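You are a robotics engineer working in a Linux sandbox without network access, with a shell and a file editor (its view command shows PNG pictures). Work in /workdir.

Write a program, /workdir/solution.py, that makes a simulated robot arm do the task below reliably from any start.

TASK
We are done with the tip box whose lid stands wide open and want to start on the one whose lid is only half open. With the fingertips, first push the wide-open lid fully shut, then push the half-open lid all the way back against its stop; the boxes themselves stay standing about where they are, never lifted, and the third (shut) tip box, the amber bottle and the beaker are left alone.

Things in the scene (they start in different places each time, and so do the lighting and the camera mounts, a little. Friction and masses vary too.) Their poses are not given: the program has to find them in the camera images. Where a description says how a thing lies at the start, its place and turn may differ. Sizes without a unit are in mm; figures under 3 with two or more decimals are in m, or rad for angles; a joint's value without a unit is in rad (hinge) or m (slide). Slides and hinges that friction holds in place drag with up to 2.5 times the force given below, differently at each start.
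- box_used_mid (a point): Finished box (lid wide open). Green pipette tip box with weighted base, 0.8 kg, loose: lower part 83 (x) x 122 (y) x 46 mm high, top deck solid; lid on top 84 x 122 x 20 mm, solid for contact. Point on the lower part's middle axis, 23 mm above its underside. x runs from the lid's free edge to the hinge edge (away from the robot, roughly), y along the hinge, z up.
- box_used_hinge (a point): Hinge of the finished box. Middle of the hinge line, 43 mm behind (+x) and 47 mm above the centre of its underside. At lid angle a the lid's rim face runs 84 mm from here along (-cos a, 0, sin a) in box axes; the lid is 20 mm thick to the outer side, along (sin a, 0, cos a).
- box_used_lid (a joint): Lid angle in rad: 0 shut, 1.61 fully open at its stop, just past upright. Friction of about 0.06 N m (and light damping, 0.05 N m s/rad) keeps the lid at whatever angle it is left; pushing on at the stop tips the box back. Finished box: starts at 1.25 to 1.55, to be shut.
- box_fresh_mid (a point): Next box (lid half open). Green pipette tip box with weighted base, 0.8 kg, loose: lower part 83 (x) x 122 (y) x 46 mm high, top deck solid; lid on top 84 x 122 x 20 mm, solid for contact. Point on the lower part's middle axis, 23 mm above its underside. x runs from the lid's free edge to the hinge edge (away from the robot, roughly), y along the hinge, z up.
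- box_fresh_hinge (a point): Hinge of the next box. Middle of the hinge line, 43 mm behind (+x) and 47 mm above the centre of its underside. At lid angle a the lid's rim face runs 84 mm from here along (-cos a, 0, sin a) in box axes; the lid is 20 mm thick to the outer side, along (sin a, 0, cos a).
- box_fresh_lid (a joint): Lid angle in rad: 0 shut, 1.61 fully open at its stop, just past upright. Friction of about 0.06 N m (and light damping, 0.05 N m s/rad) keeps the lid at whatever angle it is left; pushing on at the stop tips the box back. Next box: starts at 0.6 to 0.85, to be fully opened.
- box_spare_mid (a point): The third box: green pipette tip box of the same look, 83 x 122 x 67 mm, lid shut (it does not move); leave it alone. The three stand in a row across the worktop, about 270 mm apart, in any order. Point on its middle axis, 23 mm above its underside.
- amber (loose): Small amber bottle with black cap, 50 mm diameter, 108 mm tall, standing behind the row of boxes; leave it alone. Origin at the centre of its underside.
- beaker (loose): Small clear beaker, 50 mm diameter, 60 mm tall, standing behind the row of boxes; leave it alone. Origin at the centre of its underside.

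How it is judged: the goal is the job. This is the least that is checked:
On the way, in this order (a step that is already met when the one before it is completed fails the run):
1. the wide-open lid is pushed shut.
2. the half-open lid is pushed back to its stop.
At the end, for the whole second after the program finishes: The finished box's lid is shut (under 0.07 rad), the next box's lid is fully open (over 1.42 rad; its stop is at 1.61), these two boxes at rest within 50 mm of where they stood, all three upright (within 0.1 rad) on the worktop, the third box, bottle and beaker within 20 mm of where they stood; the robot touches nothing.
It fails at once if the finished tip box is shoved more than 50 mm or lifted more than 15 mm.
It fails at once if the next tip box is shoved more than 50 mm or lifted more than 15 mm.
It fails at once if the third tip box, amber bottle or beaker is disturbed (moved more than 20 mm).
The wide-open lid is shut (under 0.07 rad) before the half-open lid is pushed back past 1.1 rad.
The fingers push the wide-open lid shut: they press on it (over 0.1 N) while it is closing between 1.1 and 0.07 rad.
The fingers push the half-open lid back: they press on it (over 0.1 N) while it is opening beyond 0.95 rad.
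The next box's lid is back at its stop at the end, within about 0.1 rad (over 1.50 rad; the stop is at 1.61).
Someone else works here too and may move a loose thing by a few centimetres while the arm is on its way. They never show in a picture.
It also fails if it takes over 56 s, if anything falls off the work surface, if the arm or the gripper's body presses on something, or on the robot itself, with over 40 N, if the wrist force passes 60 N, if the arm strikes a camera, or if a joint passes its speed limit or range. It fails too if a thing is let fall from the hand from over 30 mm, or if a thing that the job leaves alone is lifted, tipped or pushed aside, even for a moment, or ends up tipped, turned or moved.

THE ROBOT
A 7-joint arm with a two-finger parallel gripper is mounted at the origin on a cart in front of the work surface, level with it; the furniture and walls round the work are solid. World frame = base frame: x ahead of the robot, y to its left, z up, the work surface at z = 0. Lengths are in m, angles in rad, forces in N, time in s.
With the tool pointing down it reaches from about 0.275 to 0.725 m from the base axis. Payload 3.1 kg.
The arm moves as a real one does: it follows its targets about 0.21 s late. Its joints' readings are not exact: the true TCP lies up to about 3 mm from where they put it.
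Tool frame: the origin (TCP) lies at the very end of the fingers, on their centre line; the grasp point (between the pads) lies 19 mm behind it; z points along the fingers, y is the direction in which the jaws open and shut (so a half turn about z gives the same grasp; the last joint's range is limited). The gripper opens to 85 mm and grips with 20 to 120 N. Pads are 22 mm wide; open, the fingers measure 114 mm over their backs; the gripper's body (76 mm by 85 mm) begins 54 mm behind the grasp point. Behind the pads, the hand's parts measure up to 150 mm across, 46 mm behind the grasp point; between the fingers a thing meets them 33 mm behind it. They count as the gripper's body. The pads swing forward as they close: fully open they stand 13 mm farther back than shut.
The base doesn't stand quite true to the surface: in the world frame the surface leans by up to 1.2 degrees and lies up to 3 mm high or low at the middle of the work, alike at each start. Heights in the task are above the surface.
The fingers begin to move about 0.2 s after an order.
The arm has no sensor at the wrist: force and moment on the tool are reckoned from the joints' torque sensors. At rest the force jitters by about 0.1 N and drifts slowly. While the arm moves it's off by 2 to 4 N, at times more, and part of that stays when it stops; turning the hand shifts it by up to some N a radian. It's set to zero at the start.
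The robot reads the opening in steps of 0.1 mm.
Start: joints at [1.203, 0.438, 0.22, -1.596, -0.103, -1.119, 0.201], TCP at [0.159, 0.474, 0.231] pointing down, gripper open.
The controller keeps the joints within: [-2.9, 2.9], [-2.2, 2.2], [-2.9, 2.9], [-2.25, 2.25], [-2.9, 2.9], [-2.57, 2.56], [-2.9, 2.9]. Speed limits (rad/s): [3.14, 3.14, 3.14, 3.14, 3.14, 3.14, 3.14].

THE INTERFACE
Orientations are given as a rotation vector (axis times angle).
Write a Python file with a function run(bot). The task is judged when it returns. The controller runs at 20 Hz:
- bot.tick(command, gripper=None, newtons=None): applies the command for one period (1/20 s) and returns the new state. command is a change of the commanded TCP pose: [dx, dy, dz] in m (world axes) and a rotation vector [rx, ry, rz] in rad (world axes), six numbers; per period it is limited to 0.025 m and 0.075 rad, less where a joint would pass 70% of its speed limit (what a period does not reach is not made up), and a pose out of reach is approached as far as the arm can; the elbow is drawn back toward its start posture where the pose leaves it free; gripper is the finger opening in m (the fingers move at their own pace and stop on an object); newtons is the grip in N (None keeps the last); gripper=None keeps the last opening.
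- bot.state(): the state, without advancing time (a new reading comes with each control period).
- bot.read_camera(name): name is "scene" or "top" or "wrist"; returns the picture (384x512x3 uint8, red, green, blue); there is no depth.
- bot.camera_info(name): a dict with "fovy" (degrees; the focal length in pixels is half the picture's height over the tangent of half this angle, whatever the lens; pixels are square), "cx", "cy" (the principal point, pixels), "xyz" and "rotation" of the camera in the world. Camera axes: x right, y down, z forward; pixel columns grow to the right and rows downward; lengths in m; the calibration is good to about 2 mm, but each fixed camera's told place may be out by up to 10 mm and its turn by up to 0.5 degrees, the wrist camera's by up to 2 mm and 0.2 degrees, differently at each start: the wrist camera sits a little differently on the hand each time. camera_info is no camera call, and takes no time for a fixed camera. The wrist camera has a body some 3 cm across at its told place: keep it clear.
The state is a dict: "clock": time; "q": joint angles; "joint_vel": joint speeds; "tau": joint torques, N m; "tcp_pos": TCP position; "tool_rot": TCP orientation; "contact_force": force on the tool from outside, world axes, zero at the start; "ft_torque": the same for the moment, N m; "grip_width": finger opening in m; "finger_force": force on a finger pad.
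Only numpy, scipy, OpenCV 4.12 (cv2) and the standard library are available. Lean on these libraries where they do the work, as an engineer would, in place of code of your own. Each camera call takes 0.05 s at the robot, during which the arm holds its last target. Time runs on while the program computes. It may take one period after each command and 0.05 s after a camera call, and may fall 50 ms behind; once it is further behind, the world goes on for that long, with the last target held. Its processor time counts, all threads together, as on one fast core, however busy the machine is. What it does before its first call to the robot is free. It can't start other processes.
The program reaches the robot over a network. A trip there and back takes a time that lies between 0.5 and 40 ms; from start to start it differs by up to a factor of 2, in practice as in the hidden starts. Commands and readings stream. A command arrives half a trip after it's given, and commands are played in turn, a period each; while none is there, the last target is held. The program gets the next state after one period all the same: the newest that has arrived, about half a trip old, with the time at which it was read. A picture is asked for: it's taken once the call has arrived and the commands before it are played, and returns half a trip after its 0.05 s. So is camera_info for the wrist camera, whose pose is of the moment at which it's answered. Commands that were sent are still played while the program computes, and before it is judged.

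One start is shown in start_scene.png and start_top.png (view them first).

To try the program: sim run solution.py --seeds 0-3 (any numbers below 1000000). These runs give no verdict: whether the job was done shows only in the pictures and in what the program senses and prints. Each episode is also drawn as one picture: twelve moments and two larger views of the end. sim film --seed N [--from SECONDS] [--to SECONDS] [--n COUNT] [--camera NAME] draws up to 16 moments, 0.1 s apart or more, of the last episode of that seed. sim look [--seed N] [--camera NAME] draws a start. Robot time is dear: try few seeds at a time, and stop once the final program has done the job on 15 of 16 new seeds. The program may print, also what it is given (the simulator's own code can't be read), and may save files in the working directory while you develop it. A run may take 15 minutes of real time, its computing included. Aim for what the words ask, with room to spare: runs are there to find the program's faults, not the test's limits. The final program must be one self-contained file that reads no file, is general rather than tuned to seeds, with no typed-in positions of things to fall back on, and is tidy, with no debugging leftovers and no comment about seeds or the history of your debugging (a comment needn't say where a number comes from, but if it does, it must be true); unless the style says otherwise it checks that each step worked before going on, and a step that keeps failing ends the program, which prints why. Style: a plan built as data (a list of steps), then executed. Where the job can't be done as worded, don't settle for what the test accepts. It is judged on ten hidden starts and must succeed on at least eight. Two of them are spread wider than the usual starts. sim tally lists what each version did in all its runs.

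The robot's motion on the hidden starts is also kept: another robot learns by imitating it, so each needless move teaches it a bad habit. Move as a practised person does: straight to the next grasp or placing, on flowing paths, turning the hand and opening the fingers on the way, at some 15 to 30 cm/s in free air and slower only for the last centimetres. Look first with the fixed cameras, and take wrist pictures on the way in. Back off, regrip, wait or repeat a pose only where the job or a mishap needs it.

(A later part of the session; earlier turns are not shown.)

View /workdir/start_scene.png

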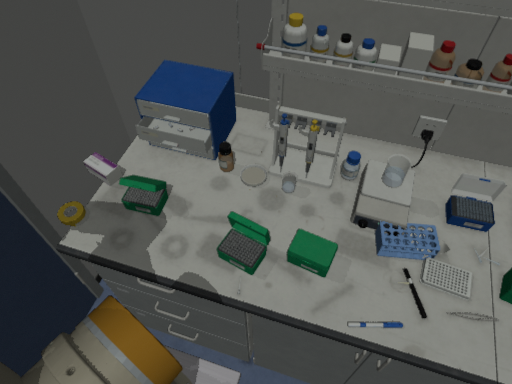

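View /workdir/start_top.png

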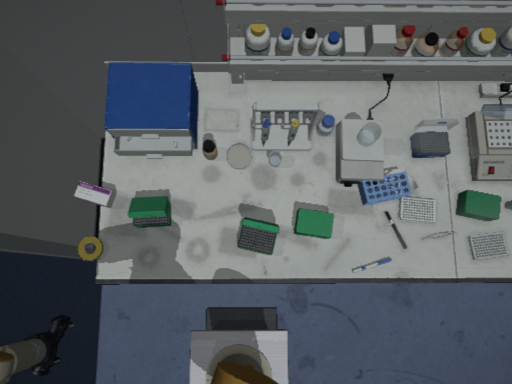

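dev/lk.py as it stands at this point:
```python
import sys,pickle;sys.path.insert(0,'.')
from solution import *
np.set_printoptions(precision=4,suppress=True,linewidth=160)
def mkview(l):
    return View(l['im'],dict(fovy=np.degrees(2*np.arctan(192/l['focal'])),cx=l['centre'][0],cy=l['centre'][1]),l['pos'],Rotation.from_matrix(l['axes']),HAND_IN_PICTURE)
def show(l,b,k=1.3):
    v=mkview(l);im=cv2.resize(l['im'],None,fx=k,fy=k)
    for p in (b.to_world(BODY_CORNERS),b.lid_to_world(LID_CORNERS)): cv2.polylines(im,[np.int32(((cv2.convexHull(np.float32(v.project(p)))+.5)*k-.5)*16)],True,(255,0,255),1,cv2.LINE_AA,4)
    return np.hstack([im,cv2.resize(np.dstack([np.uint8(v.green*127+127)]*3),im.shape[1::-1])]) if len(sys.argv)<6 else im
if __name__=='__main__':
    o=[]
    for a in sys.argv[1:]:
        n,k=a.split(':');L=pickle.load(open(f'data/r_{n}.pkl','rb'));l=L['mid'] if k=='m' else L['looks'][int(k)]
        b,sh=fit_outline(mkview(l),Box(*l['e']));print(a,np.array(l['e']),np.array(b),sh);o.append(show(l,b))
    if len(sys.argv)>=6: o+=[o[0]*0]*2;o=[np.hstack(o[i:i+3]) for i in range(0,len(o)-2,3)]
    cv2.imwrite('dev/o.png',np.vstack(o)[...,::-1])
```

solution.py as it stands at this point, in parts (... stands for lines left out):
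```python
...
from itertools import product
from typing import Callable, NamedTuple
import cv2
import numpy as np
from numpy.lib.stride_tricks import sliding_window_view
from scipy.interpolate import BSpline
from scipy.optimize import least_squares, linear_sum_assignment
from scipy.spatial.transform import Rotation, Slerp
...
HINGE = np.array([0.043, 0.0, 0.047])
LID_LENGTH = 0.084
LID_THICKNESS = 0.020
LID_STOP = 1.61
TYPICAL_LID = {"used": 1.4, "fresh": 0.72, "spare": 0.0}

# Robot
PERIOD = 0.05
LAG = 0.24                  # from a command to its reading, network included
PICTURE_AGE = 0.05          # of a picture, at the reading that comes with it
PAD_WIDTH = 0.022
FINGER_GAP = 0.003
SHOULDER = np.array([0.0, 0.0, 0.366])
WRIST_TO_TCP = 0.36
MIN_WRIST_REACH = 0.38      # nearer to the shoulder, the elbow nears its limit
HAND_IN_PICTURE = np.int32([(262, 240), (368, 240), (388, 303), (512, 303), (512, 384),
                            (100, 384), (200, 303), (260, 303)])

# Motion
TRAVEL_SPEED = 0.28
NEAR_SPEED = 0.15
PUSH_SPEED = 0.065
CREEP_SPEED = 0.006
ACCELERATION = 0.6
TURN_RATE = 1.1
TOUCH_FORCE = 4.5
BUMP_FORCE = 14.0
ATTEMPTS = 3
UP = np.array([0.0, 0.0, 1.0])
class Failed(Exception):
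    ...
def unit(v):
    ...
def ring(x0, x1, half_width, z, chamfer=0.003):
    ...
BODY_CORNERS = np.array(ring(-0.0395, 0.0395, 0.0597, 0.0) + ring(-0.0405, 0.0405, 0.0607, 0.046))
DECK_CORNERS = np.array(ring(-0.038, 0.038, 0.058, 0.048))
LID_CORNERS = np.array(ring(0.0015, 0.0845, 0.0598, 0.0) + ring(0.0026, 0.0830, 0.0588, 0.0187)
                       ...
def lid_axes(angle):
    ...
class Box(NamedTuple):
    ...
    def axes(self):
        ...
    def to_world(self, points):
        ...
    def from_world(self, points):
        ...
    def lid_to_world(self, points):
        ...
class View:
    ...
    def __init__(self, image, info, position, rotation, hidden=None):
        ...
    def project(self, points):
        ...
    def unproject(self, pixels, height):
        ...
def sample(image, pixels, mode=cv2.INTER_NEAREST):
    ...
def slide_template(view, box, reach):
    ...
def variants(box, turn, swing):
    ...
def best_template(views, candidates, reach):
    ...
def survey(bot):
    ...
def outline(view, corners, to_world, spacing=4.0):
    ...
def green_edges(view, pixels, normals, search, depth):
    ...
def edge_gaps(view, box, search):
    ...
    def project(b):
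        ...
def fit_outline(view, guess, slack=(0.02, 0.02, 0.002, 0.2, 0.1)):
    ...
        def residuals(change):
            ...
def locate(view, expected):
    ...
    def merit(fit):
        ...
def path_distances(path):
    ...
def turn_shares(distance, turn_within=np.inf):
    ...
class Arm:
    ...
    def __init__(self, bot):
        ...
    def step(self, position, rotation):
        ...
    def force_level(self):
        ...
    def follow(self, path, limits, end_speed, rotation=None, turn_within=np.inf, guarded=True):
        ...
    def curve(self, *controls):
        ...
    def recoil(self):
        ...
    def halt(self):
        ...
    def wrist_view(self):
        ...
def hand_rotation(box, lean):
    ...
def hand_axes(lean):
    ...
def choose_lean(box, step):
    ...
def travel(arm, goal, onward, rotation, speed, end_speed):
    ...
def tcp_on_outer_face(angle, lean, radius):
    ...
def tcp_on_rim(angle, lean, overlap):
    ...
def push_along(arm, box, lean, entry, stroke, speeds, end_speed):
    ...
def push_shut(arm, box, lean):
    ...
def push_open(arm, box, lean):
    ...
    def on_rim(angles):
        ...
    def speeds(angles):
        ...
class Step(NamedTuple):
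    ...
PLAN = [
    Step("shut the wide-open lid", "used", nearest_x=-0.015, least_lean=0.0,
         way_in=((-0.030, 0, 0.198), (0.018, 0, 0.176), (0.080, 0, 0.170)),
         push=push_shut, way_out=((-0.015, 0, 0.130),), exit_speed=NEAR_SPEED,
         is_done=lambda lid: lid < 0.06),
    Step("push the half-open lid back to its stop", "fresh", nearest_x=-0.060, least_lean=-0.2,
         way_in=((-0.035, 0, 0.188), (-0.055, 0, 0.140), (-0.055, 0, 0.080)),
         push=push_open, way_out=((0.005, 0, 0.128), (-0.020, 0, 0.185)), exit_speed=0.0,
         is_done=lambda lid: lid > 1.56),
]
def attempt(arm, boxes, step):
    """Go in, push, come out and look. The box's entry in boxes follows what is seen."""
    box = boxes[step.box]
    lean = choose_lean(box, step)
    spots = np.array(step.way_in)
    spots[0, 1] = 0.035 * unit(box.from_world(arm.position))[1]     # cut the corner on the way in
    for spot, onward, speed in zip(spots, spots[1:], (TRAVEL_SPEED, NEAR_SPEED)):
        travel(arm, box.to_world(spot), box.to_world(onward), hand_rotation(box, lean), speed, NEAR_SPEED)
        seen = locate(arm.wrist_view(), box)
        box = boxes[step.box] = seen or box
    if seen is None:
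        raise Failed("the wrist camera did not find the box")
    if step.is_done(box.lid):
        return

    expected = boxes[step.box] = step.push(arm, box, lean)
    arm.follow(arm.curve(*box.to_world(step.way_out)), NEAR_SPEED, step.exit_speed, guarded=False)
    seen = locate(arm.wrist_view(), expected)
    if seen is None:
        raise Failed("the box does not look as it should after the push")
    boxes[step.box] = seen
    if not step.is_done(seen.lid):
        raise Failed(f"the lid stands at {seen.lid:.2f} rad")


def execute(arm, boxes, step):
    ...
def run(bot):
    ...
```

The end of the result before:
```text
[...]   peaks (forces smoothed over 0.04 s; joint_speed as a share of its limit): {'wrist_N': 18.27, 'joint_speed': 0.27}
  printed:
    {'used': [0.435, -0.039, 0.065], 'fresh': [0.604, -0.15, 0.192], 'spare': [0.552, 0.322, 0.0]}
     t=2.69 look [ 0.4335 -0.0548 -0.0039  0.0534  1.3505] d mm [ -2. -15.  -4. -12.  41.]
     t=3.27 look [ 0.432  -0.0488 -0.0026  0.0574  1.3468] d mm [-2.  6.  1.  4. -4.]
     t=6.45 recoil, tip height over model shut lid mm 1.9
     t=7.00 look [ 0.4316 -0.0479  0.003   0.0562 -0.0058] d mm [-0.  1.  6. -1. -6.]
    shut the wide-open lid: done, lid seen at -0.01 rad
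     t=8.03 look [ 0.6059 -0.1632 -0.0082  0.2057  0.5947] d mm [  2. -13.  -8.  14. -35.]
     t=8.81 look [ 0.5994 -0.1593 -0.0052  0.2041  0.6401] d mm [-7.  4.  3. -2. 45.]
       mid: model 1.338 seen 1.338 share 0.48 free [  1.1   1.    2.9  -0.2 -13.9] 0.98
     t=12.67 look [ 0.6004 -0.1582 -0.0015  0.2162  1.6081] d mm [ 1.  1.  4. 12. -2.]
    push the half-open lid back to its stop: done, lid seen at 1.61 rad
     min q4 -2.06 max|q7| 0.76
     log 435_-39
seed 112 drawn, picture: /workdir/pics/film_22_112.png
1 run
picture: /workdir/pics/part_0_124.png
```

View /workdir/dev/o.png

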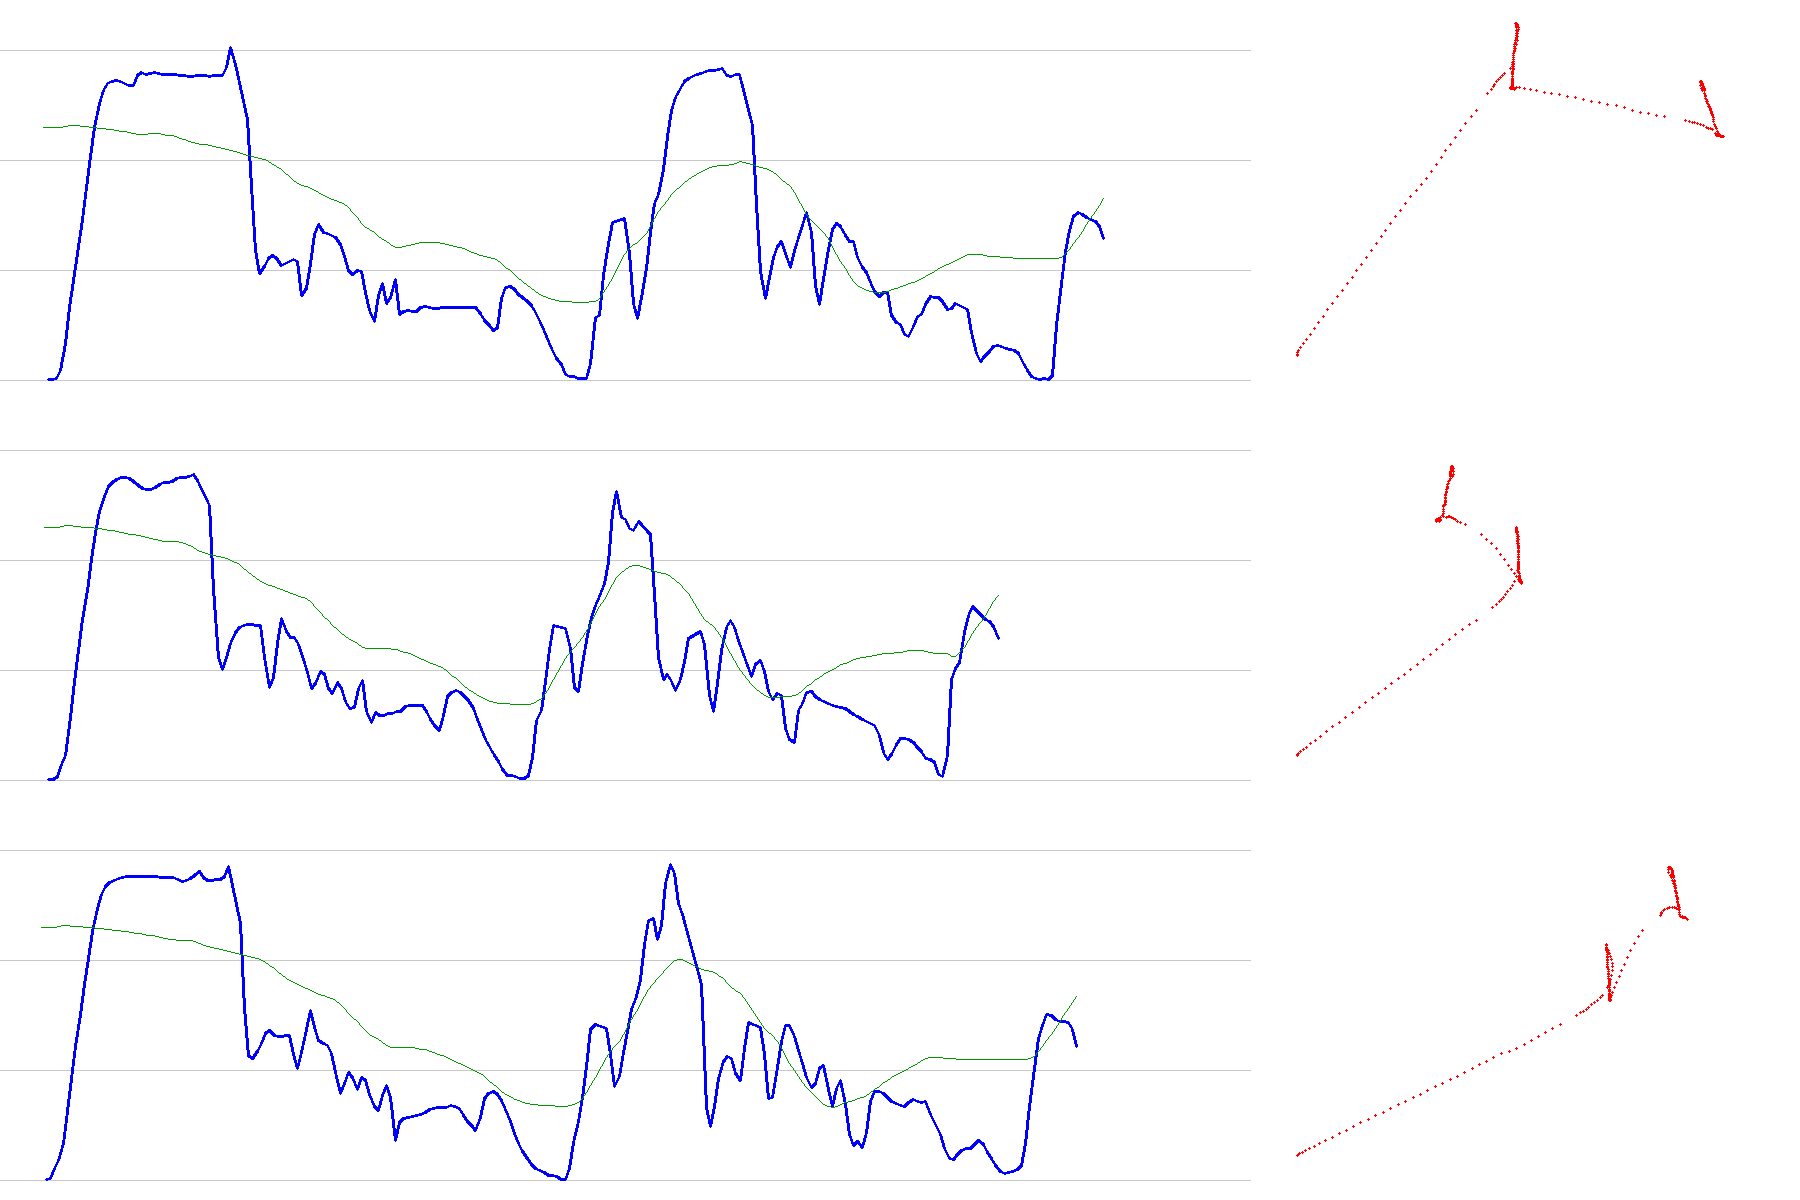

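```bash
cd /workdir; python3 dev/lk.py 640_123:0 640_123:1 435_-39:3 435_-39:4 435_-39:m 435_-39:1
```

View /workdir/dev/o.png

View /workdir/pics/part_0_124.png

```text
640_123:0 [ 0.6404  0.123   0.     -0.127   1.4   ] [ 0.6269  0.112  -0.0024 -0.0826  1.4498] 1.0
640_123:1 [ 0.6269  0.112  -0.0024 -0.0826  1.4498] [ 0.6193  0.1124 -0.0024 -0.0853  1.5301] 0.9611650485436893
435_-39:3 [ 0.6042 -0.1499  0.      0.192   0.63  ] [ 0.6059 -0.1632 -0.0082  0.2057  0.5947] 0.7987421383647799
435_-39:4 [ 0.6059 -0.1632 -0.0082  0.2057  0.5947] [ 0.5994 -0.1593 -0.0052  0.2041  0.6401] 0.9328859060402684
435_-39:m [ 0.5994 -0.1593 -0.0052  0.2041  1.338 ] [ 0.6005 -0.1583 -0.0023  0.2038  1.3241] 0.975609756097561
435_-39:1 [ 0.4335 -0.0548 -0.0039  0.0534  1.3505] [ 0.432  -0.0488 -0.0026  0.0574  1.3468] 0.9886363636363636
```

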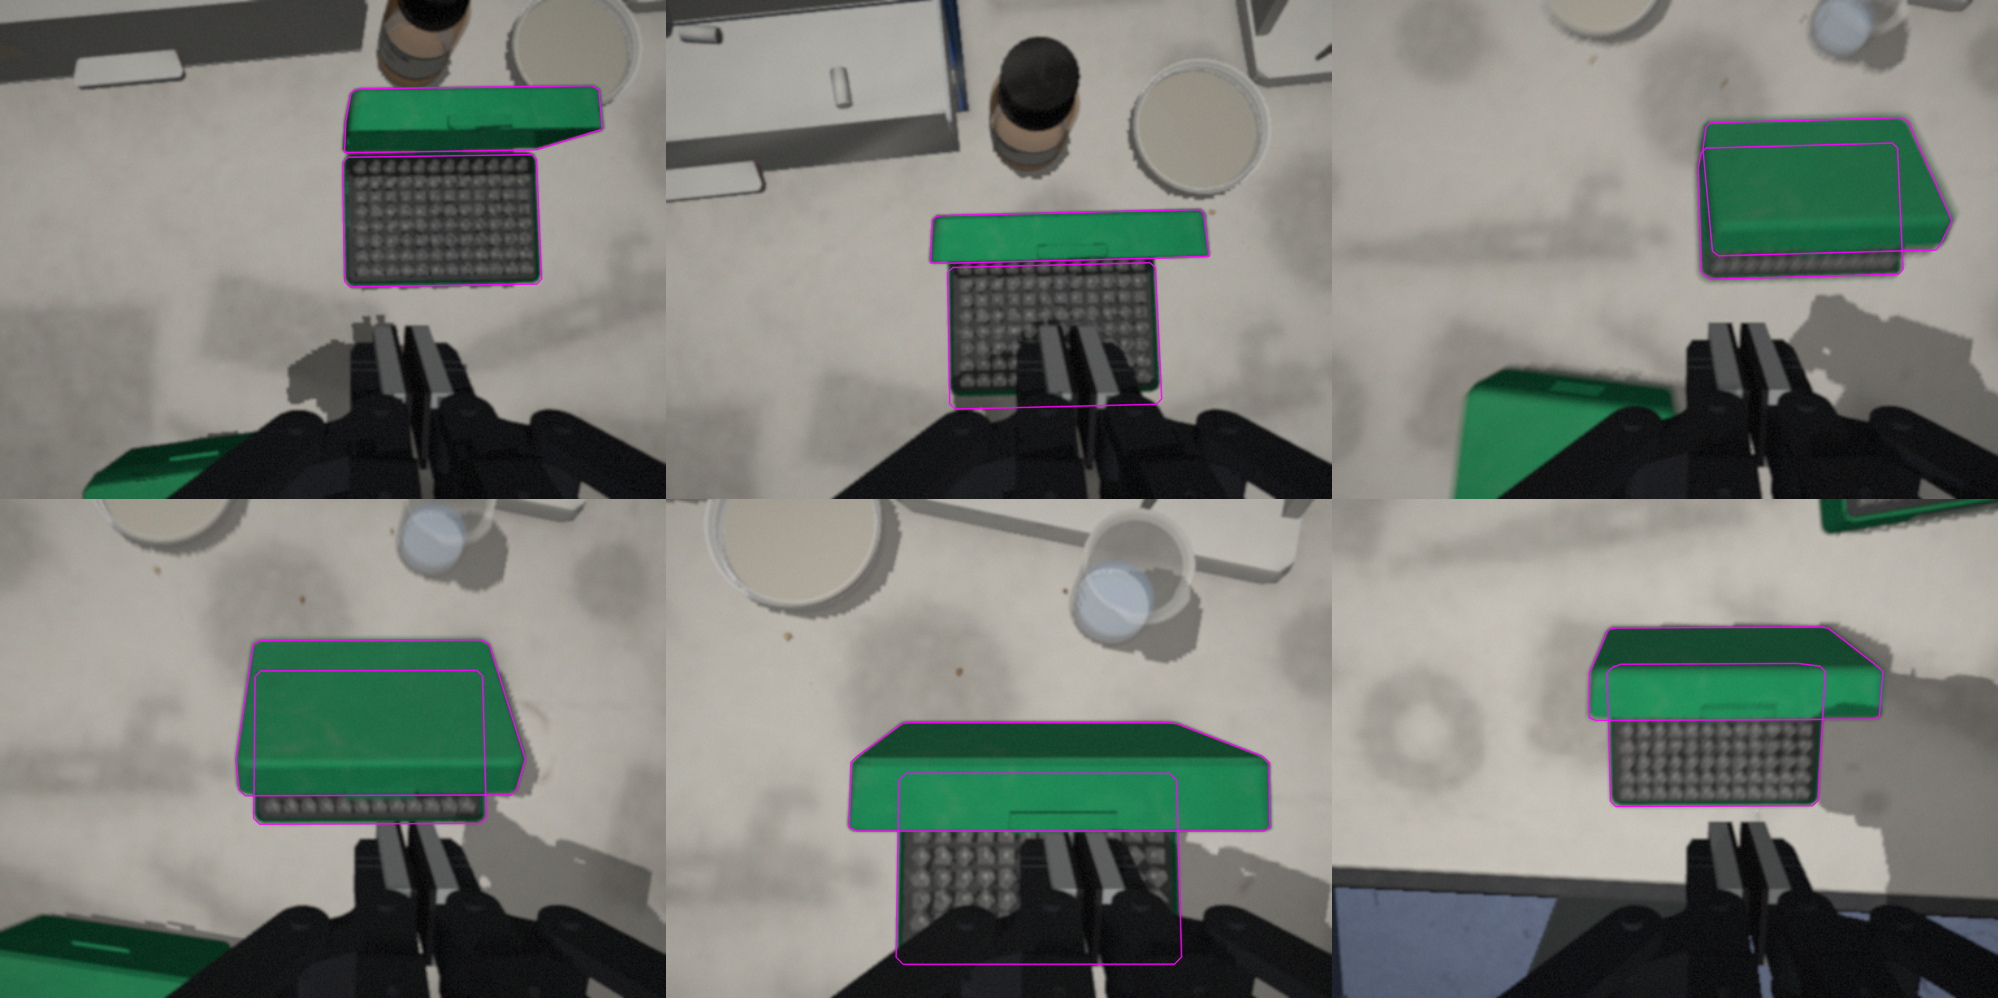

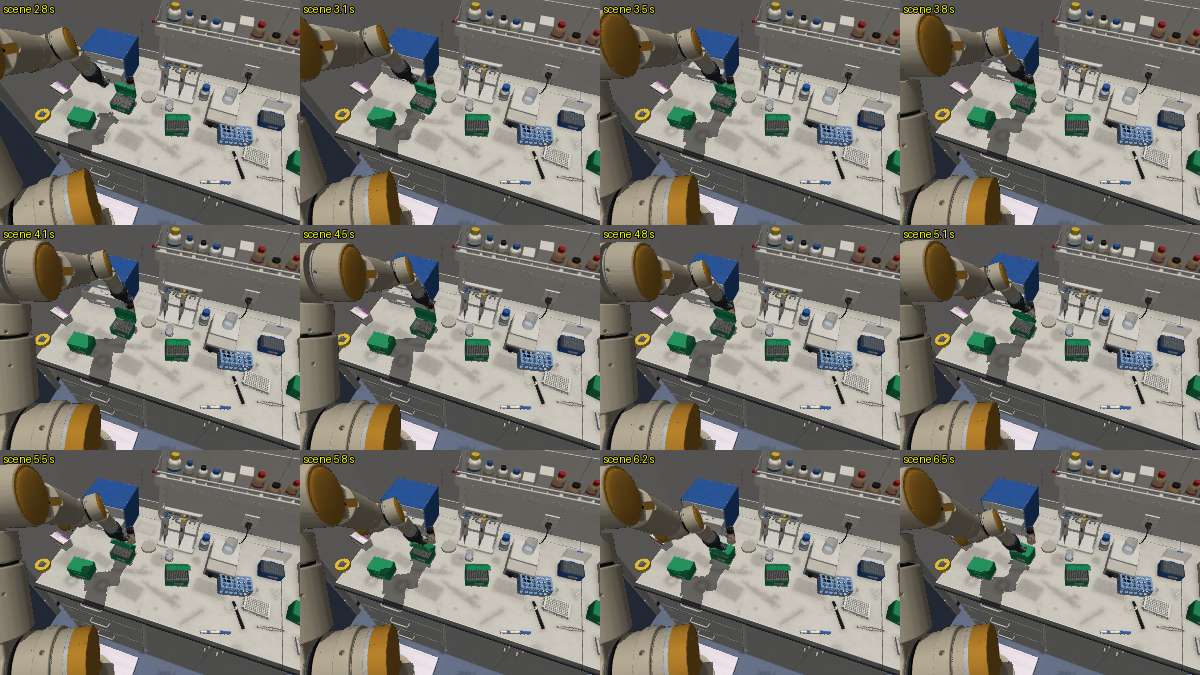

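```bash
cd /workdir; python3 - <<'E'
s=open('solution.py').read()
def rep(a,b):
    global s
    assert s.count(a)==1,a
    s=s.replace(a,b)
rep("PICTURE_AGE = 0.05 ","PICTURE_AGE = 0.06 ")
rep("""    spots[0, 1] = 0.035 * unit(box.from_world(arm.position))[1]     # cut the corner on the way in
""","""    spots[0, 1] = 0.035 * unit(box.from_world(arm.position))[1]     # cut the corner on the way in
    spots[:, 0] -= 0.045 * max(lean, 0)                             # a leaning hand hides the box sooner
""")
open('solution.py','w').write(s)
E
python3 dev/off.py | tail -4; awk 'length>120' solution.py; python3 -m pyflakes solution.py 2>/dev/null; sed -n '/^# -* motion/,$p' solution.py
```

View /workdir/dev/o.png

```text
0.35198042706693916 2.1 [0.371 0.06  0.215] [ 0.461 -0.248  0.    -0.583  1.4    0.534  0.006  0.     0.303  0.7  ]
0.35657766326444734 2.0500000000000003 [0.348 0.069 0.215] [ 0.427 -0.252  0.    -0.654  1.4    0.415  0.068  0.     0.382  0.7  ]
0.3571746634305764 2.0500000000000003 [0.333 0.063 0.216] [ 0.387 -0.268  0.    -0.642  1.4    0.508 -0.024  0.    -0.443  0.7  ]
[ 0.352  0.549 11.6    0.504  0.253  0.231] [ 0.383  0.565 13.217  0.619  0.295  0.231] [ 0.454  0.661 15.15   0.721  0.309  0.231]
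# ---------------------------------------------------------------- motion

def path_distances(path):
    return np.r_[0, np.cumsum(np.linalg.norm(np.diff(path, axis=0), axis=1) + 1e-9)]


def turn_shares(distance, turn_within=np.inf):
    """How much of the hand's turn is made at each distance along a path."""
    share = np.minimum(distance / min(turn_within, distance[-1]), 1)
    return share ** 2 * (3 - 2 * share)


class Arm:
    """Streams smooth paths to the robot and takes wrist pictures along them."""

    def __init__(self, bot):
        self.bot = bot
        self.lens = bot.camera_info("wrist")
        self.state = bot.state()
        self.position = np.array(self.state["tcp_pos"])
        self.rotation = Rotation.from_rotvec(self.state["tool_rot"])
        self.velocity = np.zeros(3)
        self.lens_offset = self.rotation.inv().apply(self.lens["xyz"] - self.position)
        self.lens_turn = self.rotation.inv() * Rotation.from_rotvec(self.lens["rotation"])
        self.times, self.targets, self.forces = [], [], []

    def step(self, position, rotation):
        """One period. At low speed, any steady gap between target and TCP is trimmed away."""
        move = position - self.position
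        trim = np.zeros(3)
        if self.times and np.linalg.norm(move) < 0.12 * PERIOD:
            due = [np.interp(self.state["clock"] - LAG, self.times, axis) for axis in np.transpose(self.targets)]
            trim = 0.08 * np.clip(due - self.state["tcp_pos"], -0.004, 0.004)
        turn = (rotation * self.rotation.inv()).as_rotvec()
        self.state = self.bot.tick(np.r_[move + trim, turn], FINGER_GAP, 20)
        self.times += [self.state["clock"] - 0.99 * PERIOD, self.state["clock"]]
        self.targets += [self.position, position]
        self.forces.append(self.state["contact_force"])
        self.position, self.rotation, self.velocity = position, rotation, move / PERIOD

    def force_level(self):
        """The recent force reading; it drifts, so only changes from it mean contact."""
        return np.median(self.forces[-8:], axis=0) if self.forces else np.zeros(3)

    def follow(self, path, limits, end_speed, rotation=None, turn_within=np.inf, guarded=True):
        """Follow a dense path under its speed limits, turning the hand on the first part."""
        distance = path_distances(path)
        share = turn_shares(distance, turn_within)
        start = self.rotation
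        turn = np.zeros(3) if rotation is None else (rotation * start.inv()).as_rotvec()
        turning = np.linalg.norm(turn) * np.gradient(share, distance)
        bending = np.linalg.norm(np.gradient(unit(np.gradient(path, axis=0)), distance, axis=0), axis=1)
        speed = np.minimum(limits, np.minimum(TURN_RATE / (turning + 1e-9),
                                              np.sqrt(ACCELERATION / (bending + 1e-9))))
        speed[0], speed[-1] = np.linalg.norm(self.velocity), end_speed
        gaps = np.abs(distance[:, None] - distance)
        speed = np.sqrt(np.min(speed ** 2 + 2 * ACCELERATION * gaps, axis=1))
        time = np.r_[0, np.cumsum(2 * np.diff(distance) / (speed[:-1] + speed[1:]))]
        for t in np.linspace(0, time[-1], int(np.ceil(time[-1] / PERIOD)) + 1)[1:]:
            level = self.force_level()
            self.step(np.array([np.interp(t, time, axis) for axis in path.T]),
                      Rotation.from_rotvec(turn * np.interp(t, time, share)) * start)
            if guarded and np.linalg.norm(self.state["contact_force"] - level) > BUMP_FORCE:
                self.recoil()
                raise Failed("the hand bumped into something")

    def curve(self, *controls):
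        """A path that leaves with the present velocity and rounds the corners of the given line."""
        lead = min(0.3 * np.linalg.norm(self.velocity), np.linalg.norm(controls[0] - self.position) / 2)
        ahead = [self.position + lead * unit(self.velocity)] if lead > 0.004 else []
        points = np.array([self.position, *ahead, *controls])
        degree = min(2, len(points) - 1)
        knots = np.pad(np.linspace(0, 1, len(points) - degree + 1), degree, mode="edge")
        return BSpline(knots, points, degree)(np.linspace(0, 1, 100))

    def recoil(self):
        """Take the target back to where the TCP is, and a little higher."""
        gap = self.state["tcp_pos"] + 0.005 * UP - self.position
        count = int(np.linalg.norm(gap) / 0.02) + 1
        for _ in range(count):
            self.step(self.position + gap / count, self.rotation)
        self.halt()

    def halt(self):
        """Let the next path start from rest."""
        self.velocity = np.zeros(3)

    def wrist_view(self):
        """A wrist picture, with the camera's pose interpolated to the moment it was taken."""
        before = self.state
        image = self.bot.read_camera("wrist")
        after = self.state = self.bot.state()
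        share = 1 - PICTURE_AGE / max(after["clock"] - before["clock"], PICTURE_AGE)
        tcp = before["tcp_pos"] + share * (after["tcp_pos"] - before["tcp_pos"])
        tool = Slerp([0, 1], Rotation.from_rotvec([before["tool_rot"], after["tool_rot"]]))(share)
        return View(image, self.lens, tcp + tool.apply(self.lens_offset), tool * self.lens_turn, HAND_IN_PICTURE)


def hand_rotation(box, lean):
    """Jaws along the hinge, camera on the far side, the hand leaning toward the robot."""
    return Rotation.from_euler("ZYX", [box.yaw, -lean, np.pi])


def hand_axes(lean):
    """In box axes: across the pads toward the hinge side, and up the fingers."""
    c, s = np.cos(lean), np.sin(lean)
    return np.array([c, 0.0, s]), np.array([-s, 0.0, c])


def choose_lean(box, step):
    """As much lean as the elbow allows: it keeps the wrist camera off what stands behind the box."""
    room = np.hypot(box.x, box.y) + step.nearest_x - MIN_WRIST_REACH
    return np.clip(room / WRIST_TO_TCP, step.least_lean, 0.4)


def travel(arm, goal, onward, rotation, speed, end_speed):
    """Pass through goal, already bending toward onward, on a path that keeps clear of the base."""
    heading = unit(unit(goal - arm.position) + unit(onward - goal))
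    run_in = goal - heading * min(np.linalg.norm(goal - arm.position) / 3, 0.05)
    direct = arm.curve(run_in, goal)
    share = turn_shares(path_distances(direct))[:, None]
    outward = unit(direct * [1, 1, 0]) * np.sin(np.linspace(0, np.pi, len(direct)))[:, None] ** 2
    for bulge in np.arange(0, 0.15, 0.01):
        path = direct + bulge * outward
        wrist = path - WRIST_TO_TCP * unit((1 - share) * arm.rotation.apply(UP) + share * rotation.apply(UP))
        reach = np.linalg.norm(wrist - SHOULDER, axis=1)
        if reach.min() > min(MIN_WRIST_REACH, reach[0], reach[-1]) - 0.01:
            break
    arm.follow(path, speed, end_speed, rotation)


# ---------------------------------------------------------------- the two pushes

def tcp_on_outer_face(angle, lean, radius):
    """TCP, in box axes, with the fingertips touching the lid's outer face."""
    along, outward = lid_axes(angle)
    # Near upright, the leaning fingers' side meets the lid's edge before their tip meets its face.
    gap = (LID_LENGTH - radius) * np.tan(max(angle + lean - np.pi / 2, 0))
    return HINGE + radius * along + (LID_THICKNESS + gap) * outward + PAD_WIDTH / 2 * hand_axes(lean)[0]


def tcp_on_rim(angle, lean, overlap):
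    """TCP, in box axes, with the fingertips reaching overlap past the lid's free edge and touching it."""
    along, outward = lid_axes(angle)
    across, upward = hand_axes(lean)
    corner = LID_LENGTH * along - overlap * upward
    return HINGE + corner - max(corner @ outward, 0) * outward - PAD_WIDTH / 2 * across


def push_along(arm, box, lean, entry, stroke, speeds, end_speed):
    """Swing in through the entry points and carry on along the stroke (both in box axes)."""
    swing = arm.curve(*box.to_world([*entry, stroke[0]]))[:-1]
    to_go = np.linalg.norm(swing - box.to_world(stroke[0]), axis=1)
    limits = np.r_[np.interp(to_go, [0.01, 0.05], [speeds[0], NEAR_SPEED]), speeds]
    arm.follow(np.vstack([swing, box.to_world(stroke)]), limits, end_speed, hand_rotation(box, lean), to_go[0])


def push_shut(arm, box, lean):
    """Reach behind the lid, draw it forward and down, and press until it is felt to be shut."""
    angles = np.linspace(max(box.lid, 0.1) + 0.05, 0.04, 80)
    stroke = np.array([tcp_on_outer_face(a, lean, np.interp(a, [0, 1.5], [0.067, 0.074])) for a in angles])
    behind = stroke[0] + 0.016 * lid_axes(angles[0])[1] + 0.004 * UP    # stays higher than the bottle
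    over = behind + 0.035 * unit(hand_axes(lean)[1] + UP)
    push_along(arm, box, lean, [over, behind], stroke, np.interp(angles, [0.04, 0.2], [0.015, PUSH_SPEED]),
               CREEP_SPEED)

    shut_height = box.to_world(tcp_on_outer_face(0.0, lean, 0.067))[2]
    level = arm.force_level()
    while (arm.state["contact_force"] - level)[2] < TOUCH_FORCE:
        if arm.position[2] < shut_height - 0.008:
            raise Failed("the fingers did not feel the lid shut")
        arm.step(arm.position - CREEP_SPEED * PERIOD * UP, arm.rotation)
    height = arm.state["tcp_pos"][2] - shut_height
    arm.recoil()
    if height > 0.005:
        raise Failed("the lid stopped short of shut")
    return box._replace(lid=0.0)


def push_open(arm, box, lean):
    """Reach in under the lid's free edge, carry it up and back, and rest it on its stop."""
    def on_rim(angles):
        # The fingers rise a little faster than the edge, so that friction lifts the lid too.
        return np.array([tcp_on_rim(a, lean, np.interp(a, [0.6, 1.3], [0.018, 0.012])) for a in angles])

    def speeds(angles):
        return np.interp(angles, [1.2, LID_STOP], [PUSH_SPEED, 0.03])

    if box.lid < 0.35:
        raise Failed("the lid is too low for the fingers to get under it")
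    angles = np.linspace(min(box.lid, 1.4) - 0.05, 1.48, 70)
    stroke = on_rim(angles)
    across, upward = hand_axes(lean)
    entry = [stroke[0] - 0.016 * across - 0.003 * upward]
    here = box.from_world(arm.position)
    if here[0] > entry[0][0] + 0.012:       # the box was moved under the hand: get in front of it first
        arm.halt()
        entry.insert(0, [entry[0][0], 0.0, here[2]])
    push_along(arm, box, lean, entry, stroke, speeds(angles), speeds(angles[-1]))

    # The stop is too gentle to feel, so a picture shows how far the lid trails the fingers.
    view = arm.wrist_view()
    tcp = box.from_world(view.position - arm.rotation.apply(arm.lens_offset))
    guess = box._replace(lid=max(box.lid, np.interp(tcp[0], stroke[:, 0], angles)))
    seen, share = fit_outline(view, guess, slack=(1e-5, 1e-5, 1e-5, 1e-4, 0.2))
    trail = np.clip(tcp[0] - on_rim([seen.lid])[0, 0], -0.003, 0.008) if share > 0.4 else 0.002

    angles = np.linspace(angles[-1], LID_STOP + 0.05, 20)
    stroke = on_rim(angles) + np.linspace(0, trail, len(angles))[:, None] * [1, 0, 0]
    arm.follow(box.to_world(stroke), speeds(angles), 0.0)
    for _ in range(8):
        if (arm.position - arm.state["tcp_pos"]) @ box.axes()[0] < 0.001:
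            break
        arm.step(arm.position, arm.rotation)
    return box._replace(lid=LID_STOP)


# ---------------------------------------------------------------- the plan

class Step(NamedTuple):
    name: str
    box: str
    nearest_x: float        # how near to the robot the push takes the TCP, in box axes
    least_lean: float
    way_in: tuple           # TCP places in box axes; a picture is taken at each but the last
    push: Callable
    way_out: tuple          # TCP places in box axes; the result is checked at the last
    exit_speed: float
    is_done: Callable       # of the lid angle seen


PLAN = [
    Step("shut the wide-open lid", "used", nearest_x=-0.015, least_lean=0.0,
         way_in=((-0.030, 0, 0.198), (0.018, 0, 0.176), (0.080, 0, 0.170)),
         push=push_shut, way_out=((-0.015, 0, 0.130),), exit_speed=NEAR_SPEED,
         is_done=lambda lid: lid < 0.06),
    Step("push the half-open lid back to its stop", "fresh", nearest_x=-0.060, least_lean=-0.2,
         way_in=((-0.035, 0, 0.188), (-0.055, 0, 0.140), (-0.055, 0, 0.080)),
         push=push_open, way_out=((0.005, 0, 0.128), (-0.020, 0, 0.185)), exit_speed=0.0,
         is_done=lambda lid: lid > 1.56),
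]


def attempt(arm, boxes, step):
    """Go in, push, come out and look. The box's entry in boxes follows what is seen."""
    box = boxes[step.box]
    lean = choose_lean(box, step)
    spots = np.array(step.way_in)
    spots[0, 1] = 0.035 * unit(box.from_world(arm.position))[1]     # cut the corner on the way in
    spots[:, 0] -= 0.045 * max(lean, 0)                             # a leaning hand hides the box sooner
    for spot, onward, speed in zip(spots, spots[1:], (TRAVEL_SPEED, NEAR_SPEED)):
        travel(arm, box.to_world(spot), box.to_world(onward), hand_rotation(box, lean), speed, NEAR_SPEED)
        seen = locate(arm.wrist_view(), box)
        box = boxes[step.box] = seen or box
    if seen is None:
        raise Failed("the wrist camera did not find the box")
    if step.is_done(box.lid):
        return

    expected = boxes[step.box] = step.push(arm, box, lean)
    arm.follow(arm.curve(*box.to_world(step.way_out)), NEAR_SPEED, step.exit_speed, guarded=False)
    seen = locate(arm.wrist_view(), expected)
    if seen is None:
        raise Failed("the box does not look as it should after the push")
    boxes[step.box] = seen
    if not step.is_done(seen.lid):
        raise Failed(f"the lid stands at {seen.lid:.2f} rad")


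def execute(arm, boxes, step):
    """Carry out a step. After a mishap the hand rises clear and starts the step afresh."""
    for _ in range(ATTEMPTS):
        try:
            attempt(arm, boxes, step)
            print(f"{step.name}: done, lid seen at {boxes[step.box].lid:.2f} rad")
            return
        except Failed as trouble:
            print(f"{step.name}: {trouble}")
            arm.halt()
            clear = np.r_[arm.position[:2], max(arm.position[2] + 0.02, 0.2)]
            arm.follow(arm.curve(clear), NEAR_SPEED, 0.0, guarded=False)
    raise Failed(f"could not {step.name} in {ATTEMPTS} attempts")


def run(bot):
    try:
        arm = Arm(bot)
        boxes = survey(bot)
        for step in PLAN:
            execute(arm, boxes, step)
    except Failed as trouble:
        print(f"Stopped: {trouble}")
```

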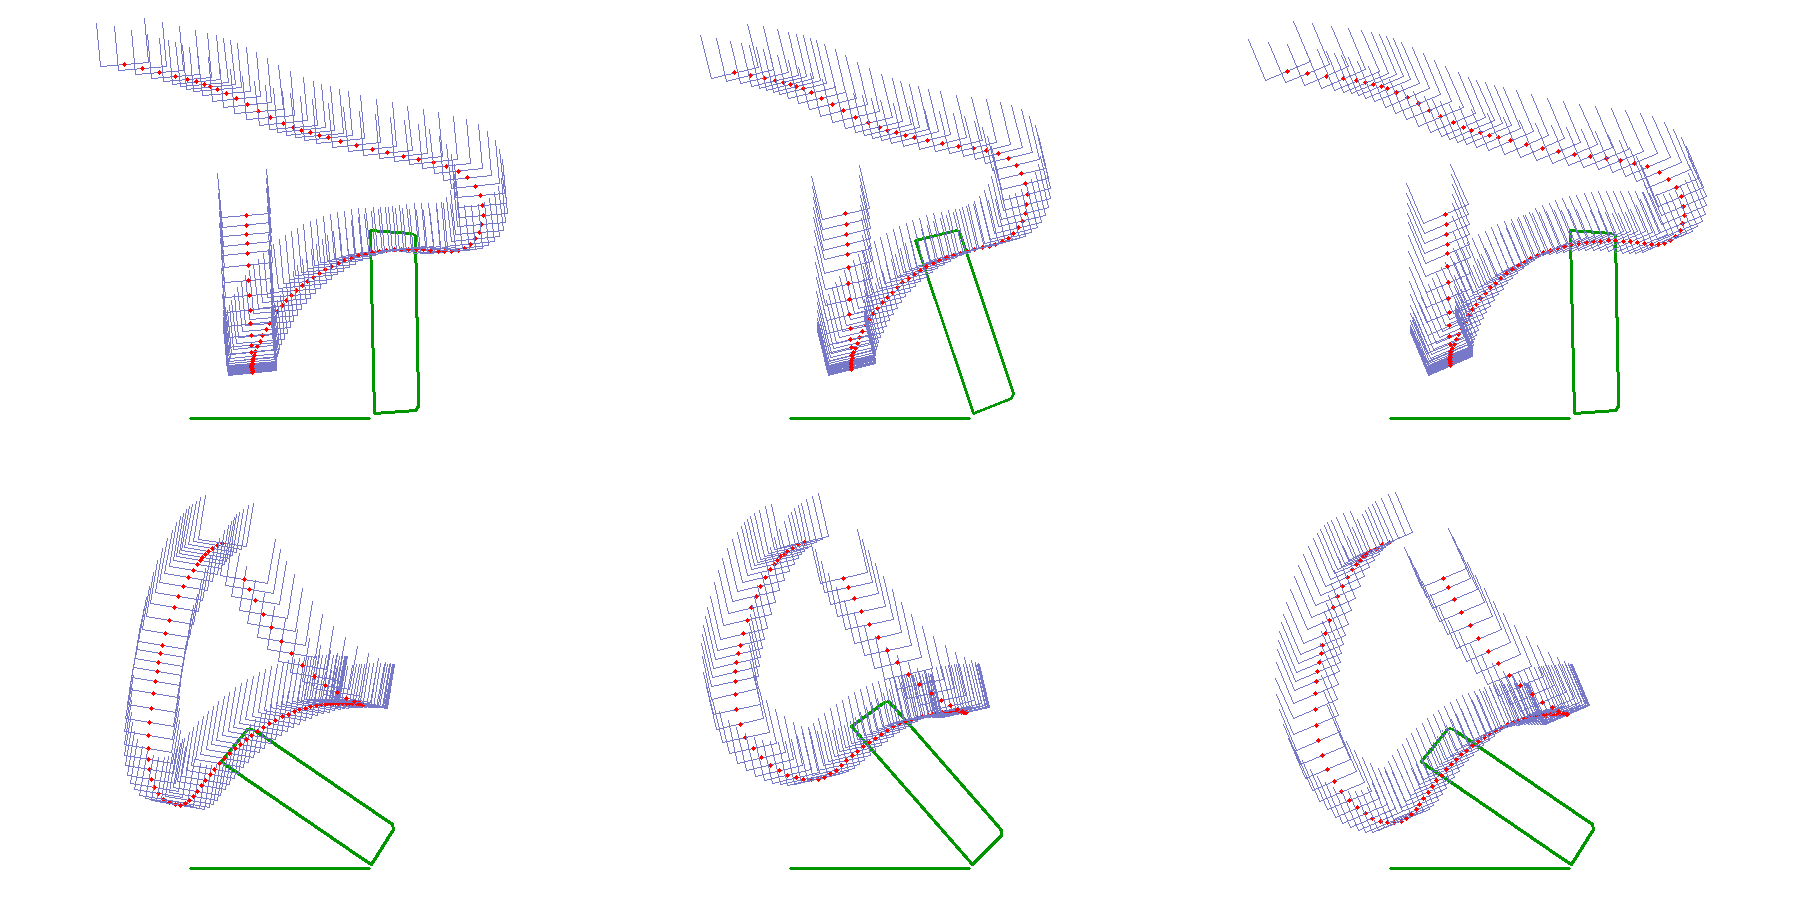

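```bash
cd /workdir; python3 - <<'E'
s=open('solution.py').read()
def rep(a,b):
    global s
    assert s.count(a)==1,a
    s=s.replace(a,b)
rep("""    share = turn_shares(path_distances(direct))[:, None]
""","""    turning = Slerp([0, 1], Rotation.concatenate([arm.rotation, rotation]))
""")
rep("WRIST_TO_TCP * unit((1 - share) * arm.rotation.apply(UP) + share * rotation.apply(UP))","WRIST_TO_TCP * turning(np.clip(turn_shares(path_distances(path)), 0, 1)).apply(UP)")
rep("FINGER_GAP = 0.003\n","FINGER_GAP = 0.003\nGRIP_FORCE = 20\n");rep("FINGER_GAP, 20)","FINGER_GAP, GRIP_FORCE)")
open('solution.py','w').write(s)
E
python3 dev/off.py | tail -3 && sim run solution.py --seeds 200-207
```

```text
[ 0.366  0.549 11.6    0.504  0.253  0.231] [ 0.385  0.565 13.221  0.619  0.295  0.231] [ 0.454  0.661 15.15   0.721  0.309  0.231]
seed 200: ran (15.33 s, 0.25 s of it while the program computed)
  peaks (forces smoothed over 0.04 s; joint_speed as a share of its limit): {'wrist_N': 17.99, 'joint_speed': 0.3}
  printed:
    shut the wide-open lid: done, lid seen at 0.01 rad
    push the half-open lid back to its stop: done, lid seen at 1.61 rad
seed 201: ran (14.59 s, 0.25 s of it while the program computed)
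  peaks (forces smoothed over 0.04 s; joint_speed as a share of its limit): {'wrist_N': 13.55, 'joint_speed': 0.29}
  printed:
    shut the wide-open lid: done, lid seen at -0.00 rad
    push the half-open lid back to its stop: done, lid seen at 1.61 rad
seed 202: ran (13.62 s, 0.23 s of it while the program computed)
  peaks (forces smoothed over 0.04 s; joint_speed as a share of its limit): {'wrist_N': 14.85, 'joint_speed': 0.26}
  printed:
    shut the wide-open lid: done, lid seen at 0.01 rad
    push the half-open lid back to its stop: done, lid seen at 1.61 rad
seed 203: ran (14.52 s, 0.25 s of it while the program computed)
  peaks (forces smoothed over 0.04 s; joint_speed as a share of its limit): {'wrist_N': 20.8, 'joint_speed': 0.26}
  printed:
    shut the wide-open lid: done, lid seen at 0.00 rad
    push the half-open lid back to its stop: done, lid seen at 1.62 rad
seed 204: ran (14.88 s, 0.25 s of it while the program computed)
  peaks (forces smoothed over 0.04 s; joint_speed as a share of its limit): {'wrist_N': 17.02, 'joint_speed': 0.3}
  printed:
    shut the wide-open lid: done, lid seen at 0.00 rad
    push the half-open lid back to its stop: done, lid seen at 1.61 rad
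seed 205: ran (15.41 s, 0.24 s of it while the program computed)
  peaks (forces smoothed over 0.04 s; joint_speed as a share of its limit): {'wrist_N': 16.17, 'joint_speed': 0.31}
  printed:
    shut the wide-open lid: done, lid seen at 0.01 rad
    push the half-open lid back to its stop: done, lid seen at 1.61 rad
seed 206: ran (14.61 s, 0.25 s of it while the program computed)
  peaks (forces smoothed over 0.04 s; joint_speed as a share of its limit): {'wrist_N': 15.21, 'joint_speed': 0.32}
  printed:
    shut the wide-open lid: done, lid seen at 0.01 rad
    push the half-open lid back to its stop: done, lid seen at 1.61 rad
seed 207: ran (16.67 s, 0.25 s of it while the program computed)
  peaks (forces smoothed over 0.04 s; joint_speed as a share of its limit): {'wrist_N': 14.5, 'joint_speed': 0.28}
  printed:
    shut the wide-open lid: done, lid seen at 0.01 rad
    push the half-open lid back to its stop: done, lid seen at 1.61 rad
seed 200 drawn, picture: /workdir/pics/film_30_200.png
seed 201 drawn, picture: /workdir/pics/film_30_201.png
seed 202 drawn, picture: /workdir/pics/film_30_202.png
seed 203 drawn, picture: /workdir/pics/film_30_203.png
seed 204 drawn, picture: /workdir/pics/film_30_204.png
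seed 205 drawn, picture: /workdir/pics/film_30_205.png
seed 206 drawn, picture: /workdir/pics/film_30_206.png
seed 207 drawn, picture: /workdir/pics/film_30_207.png
8 run
```

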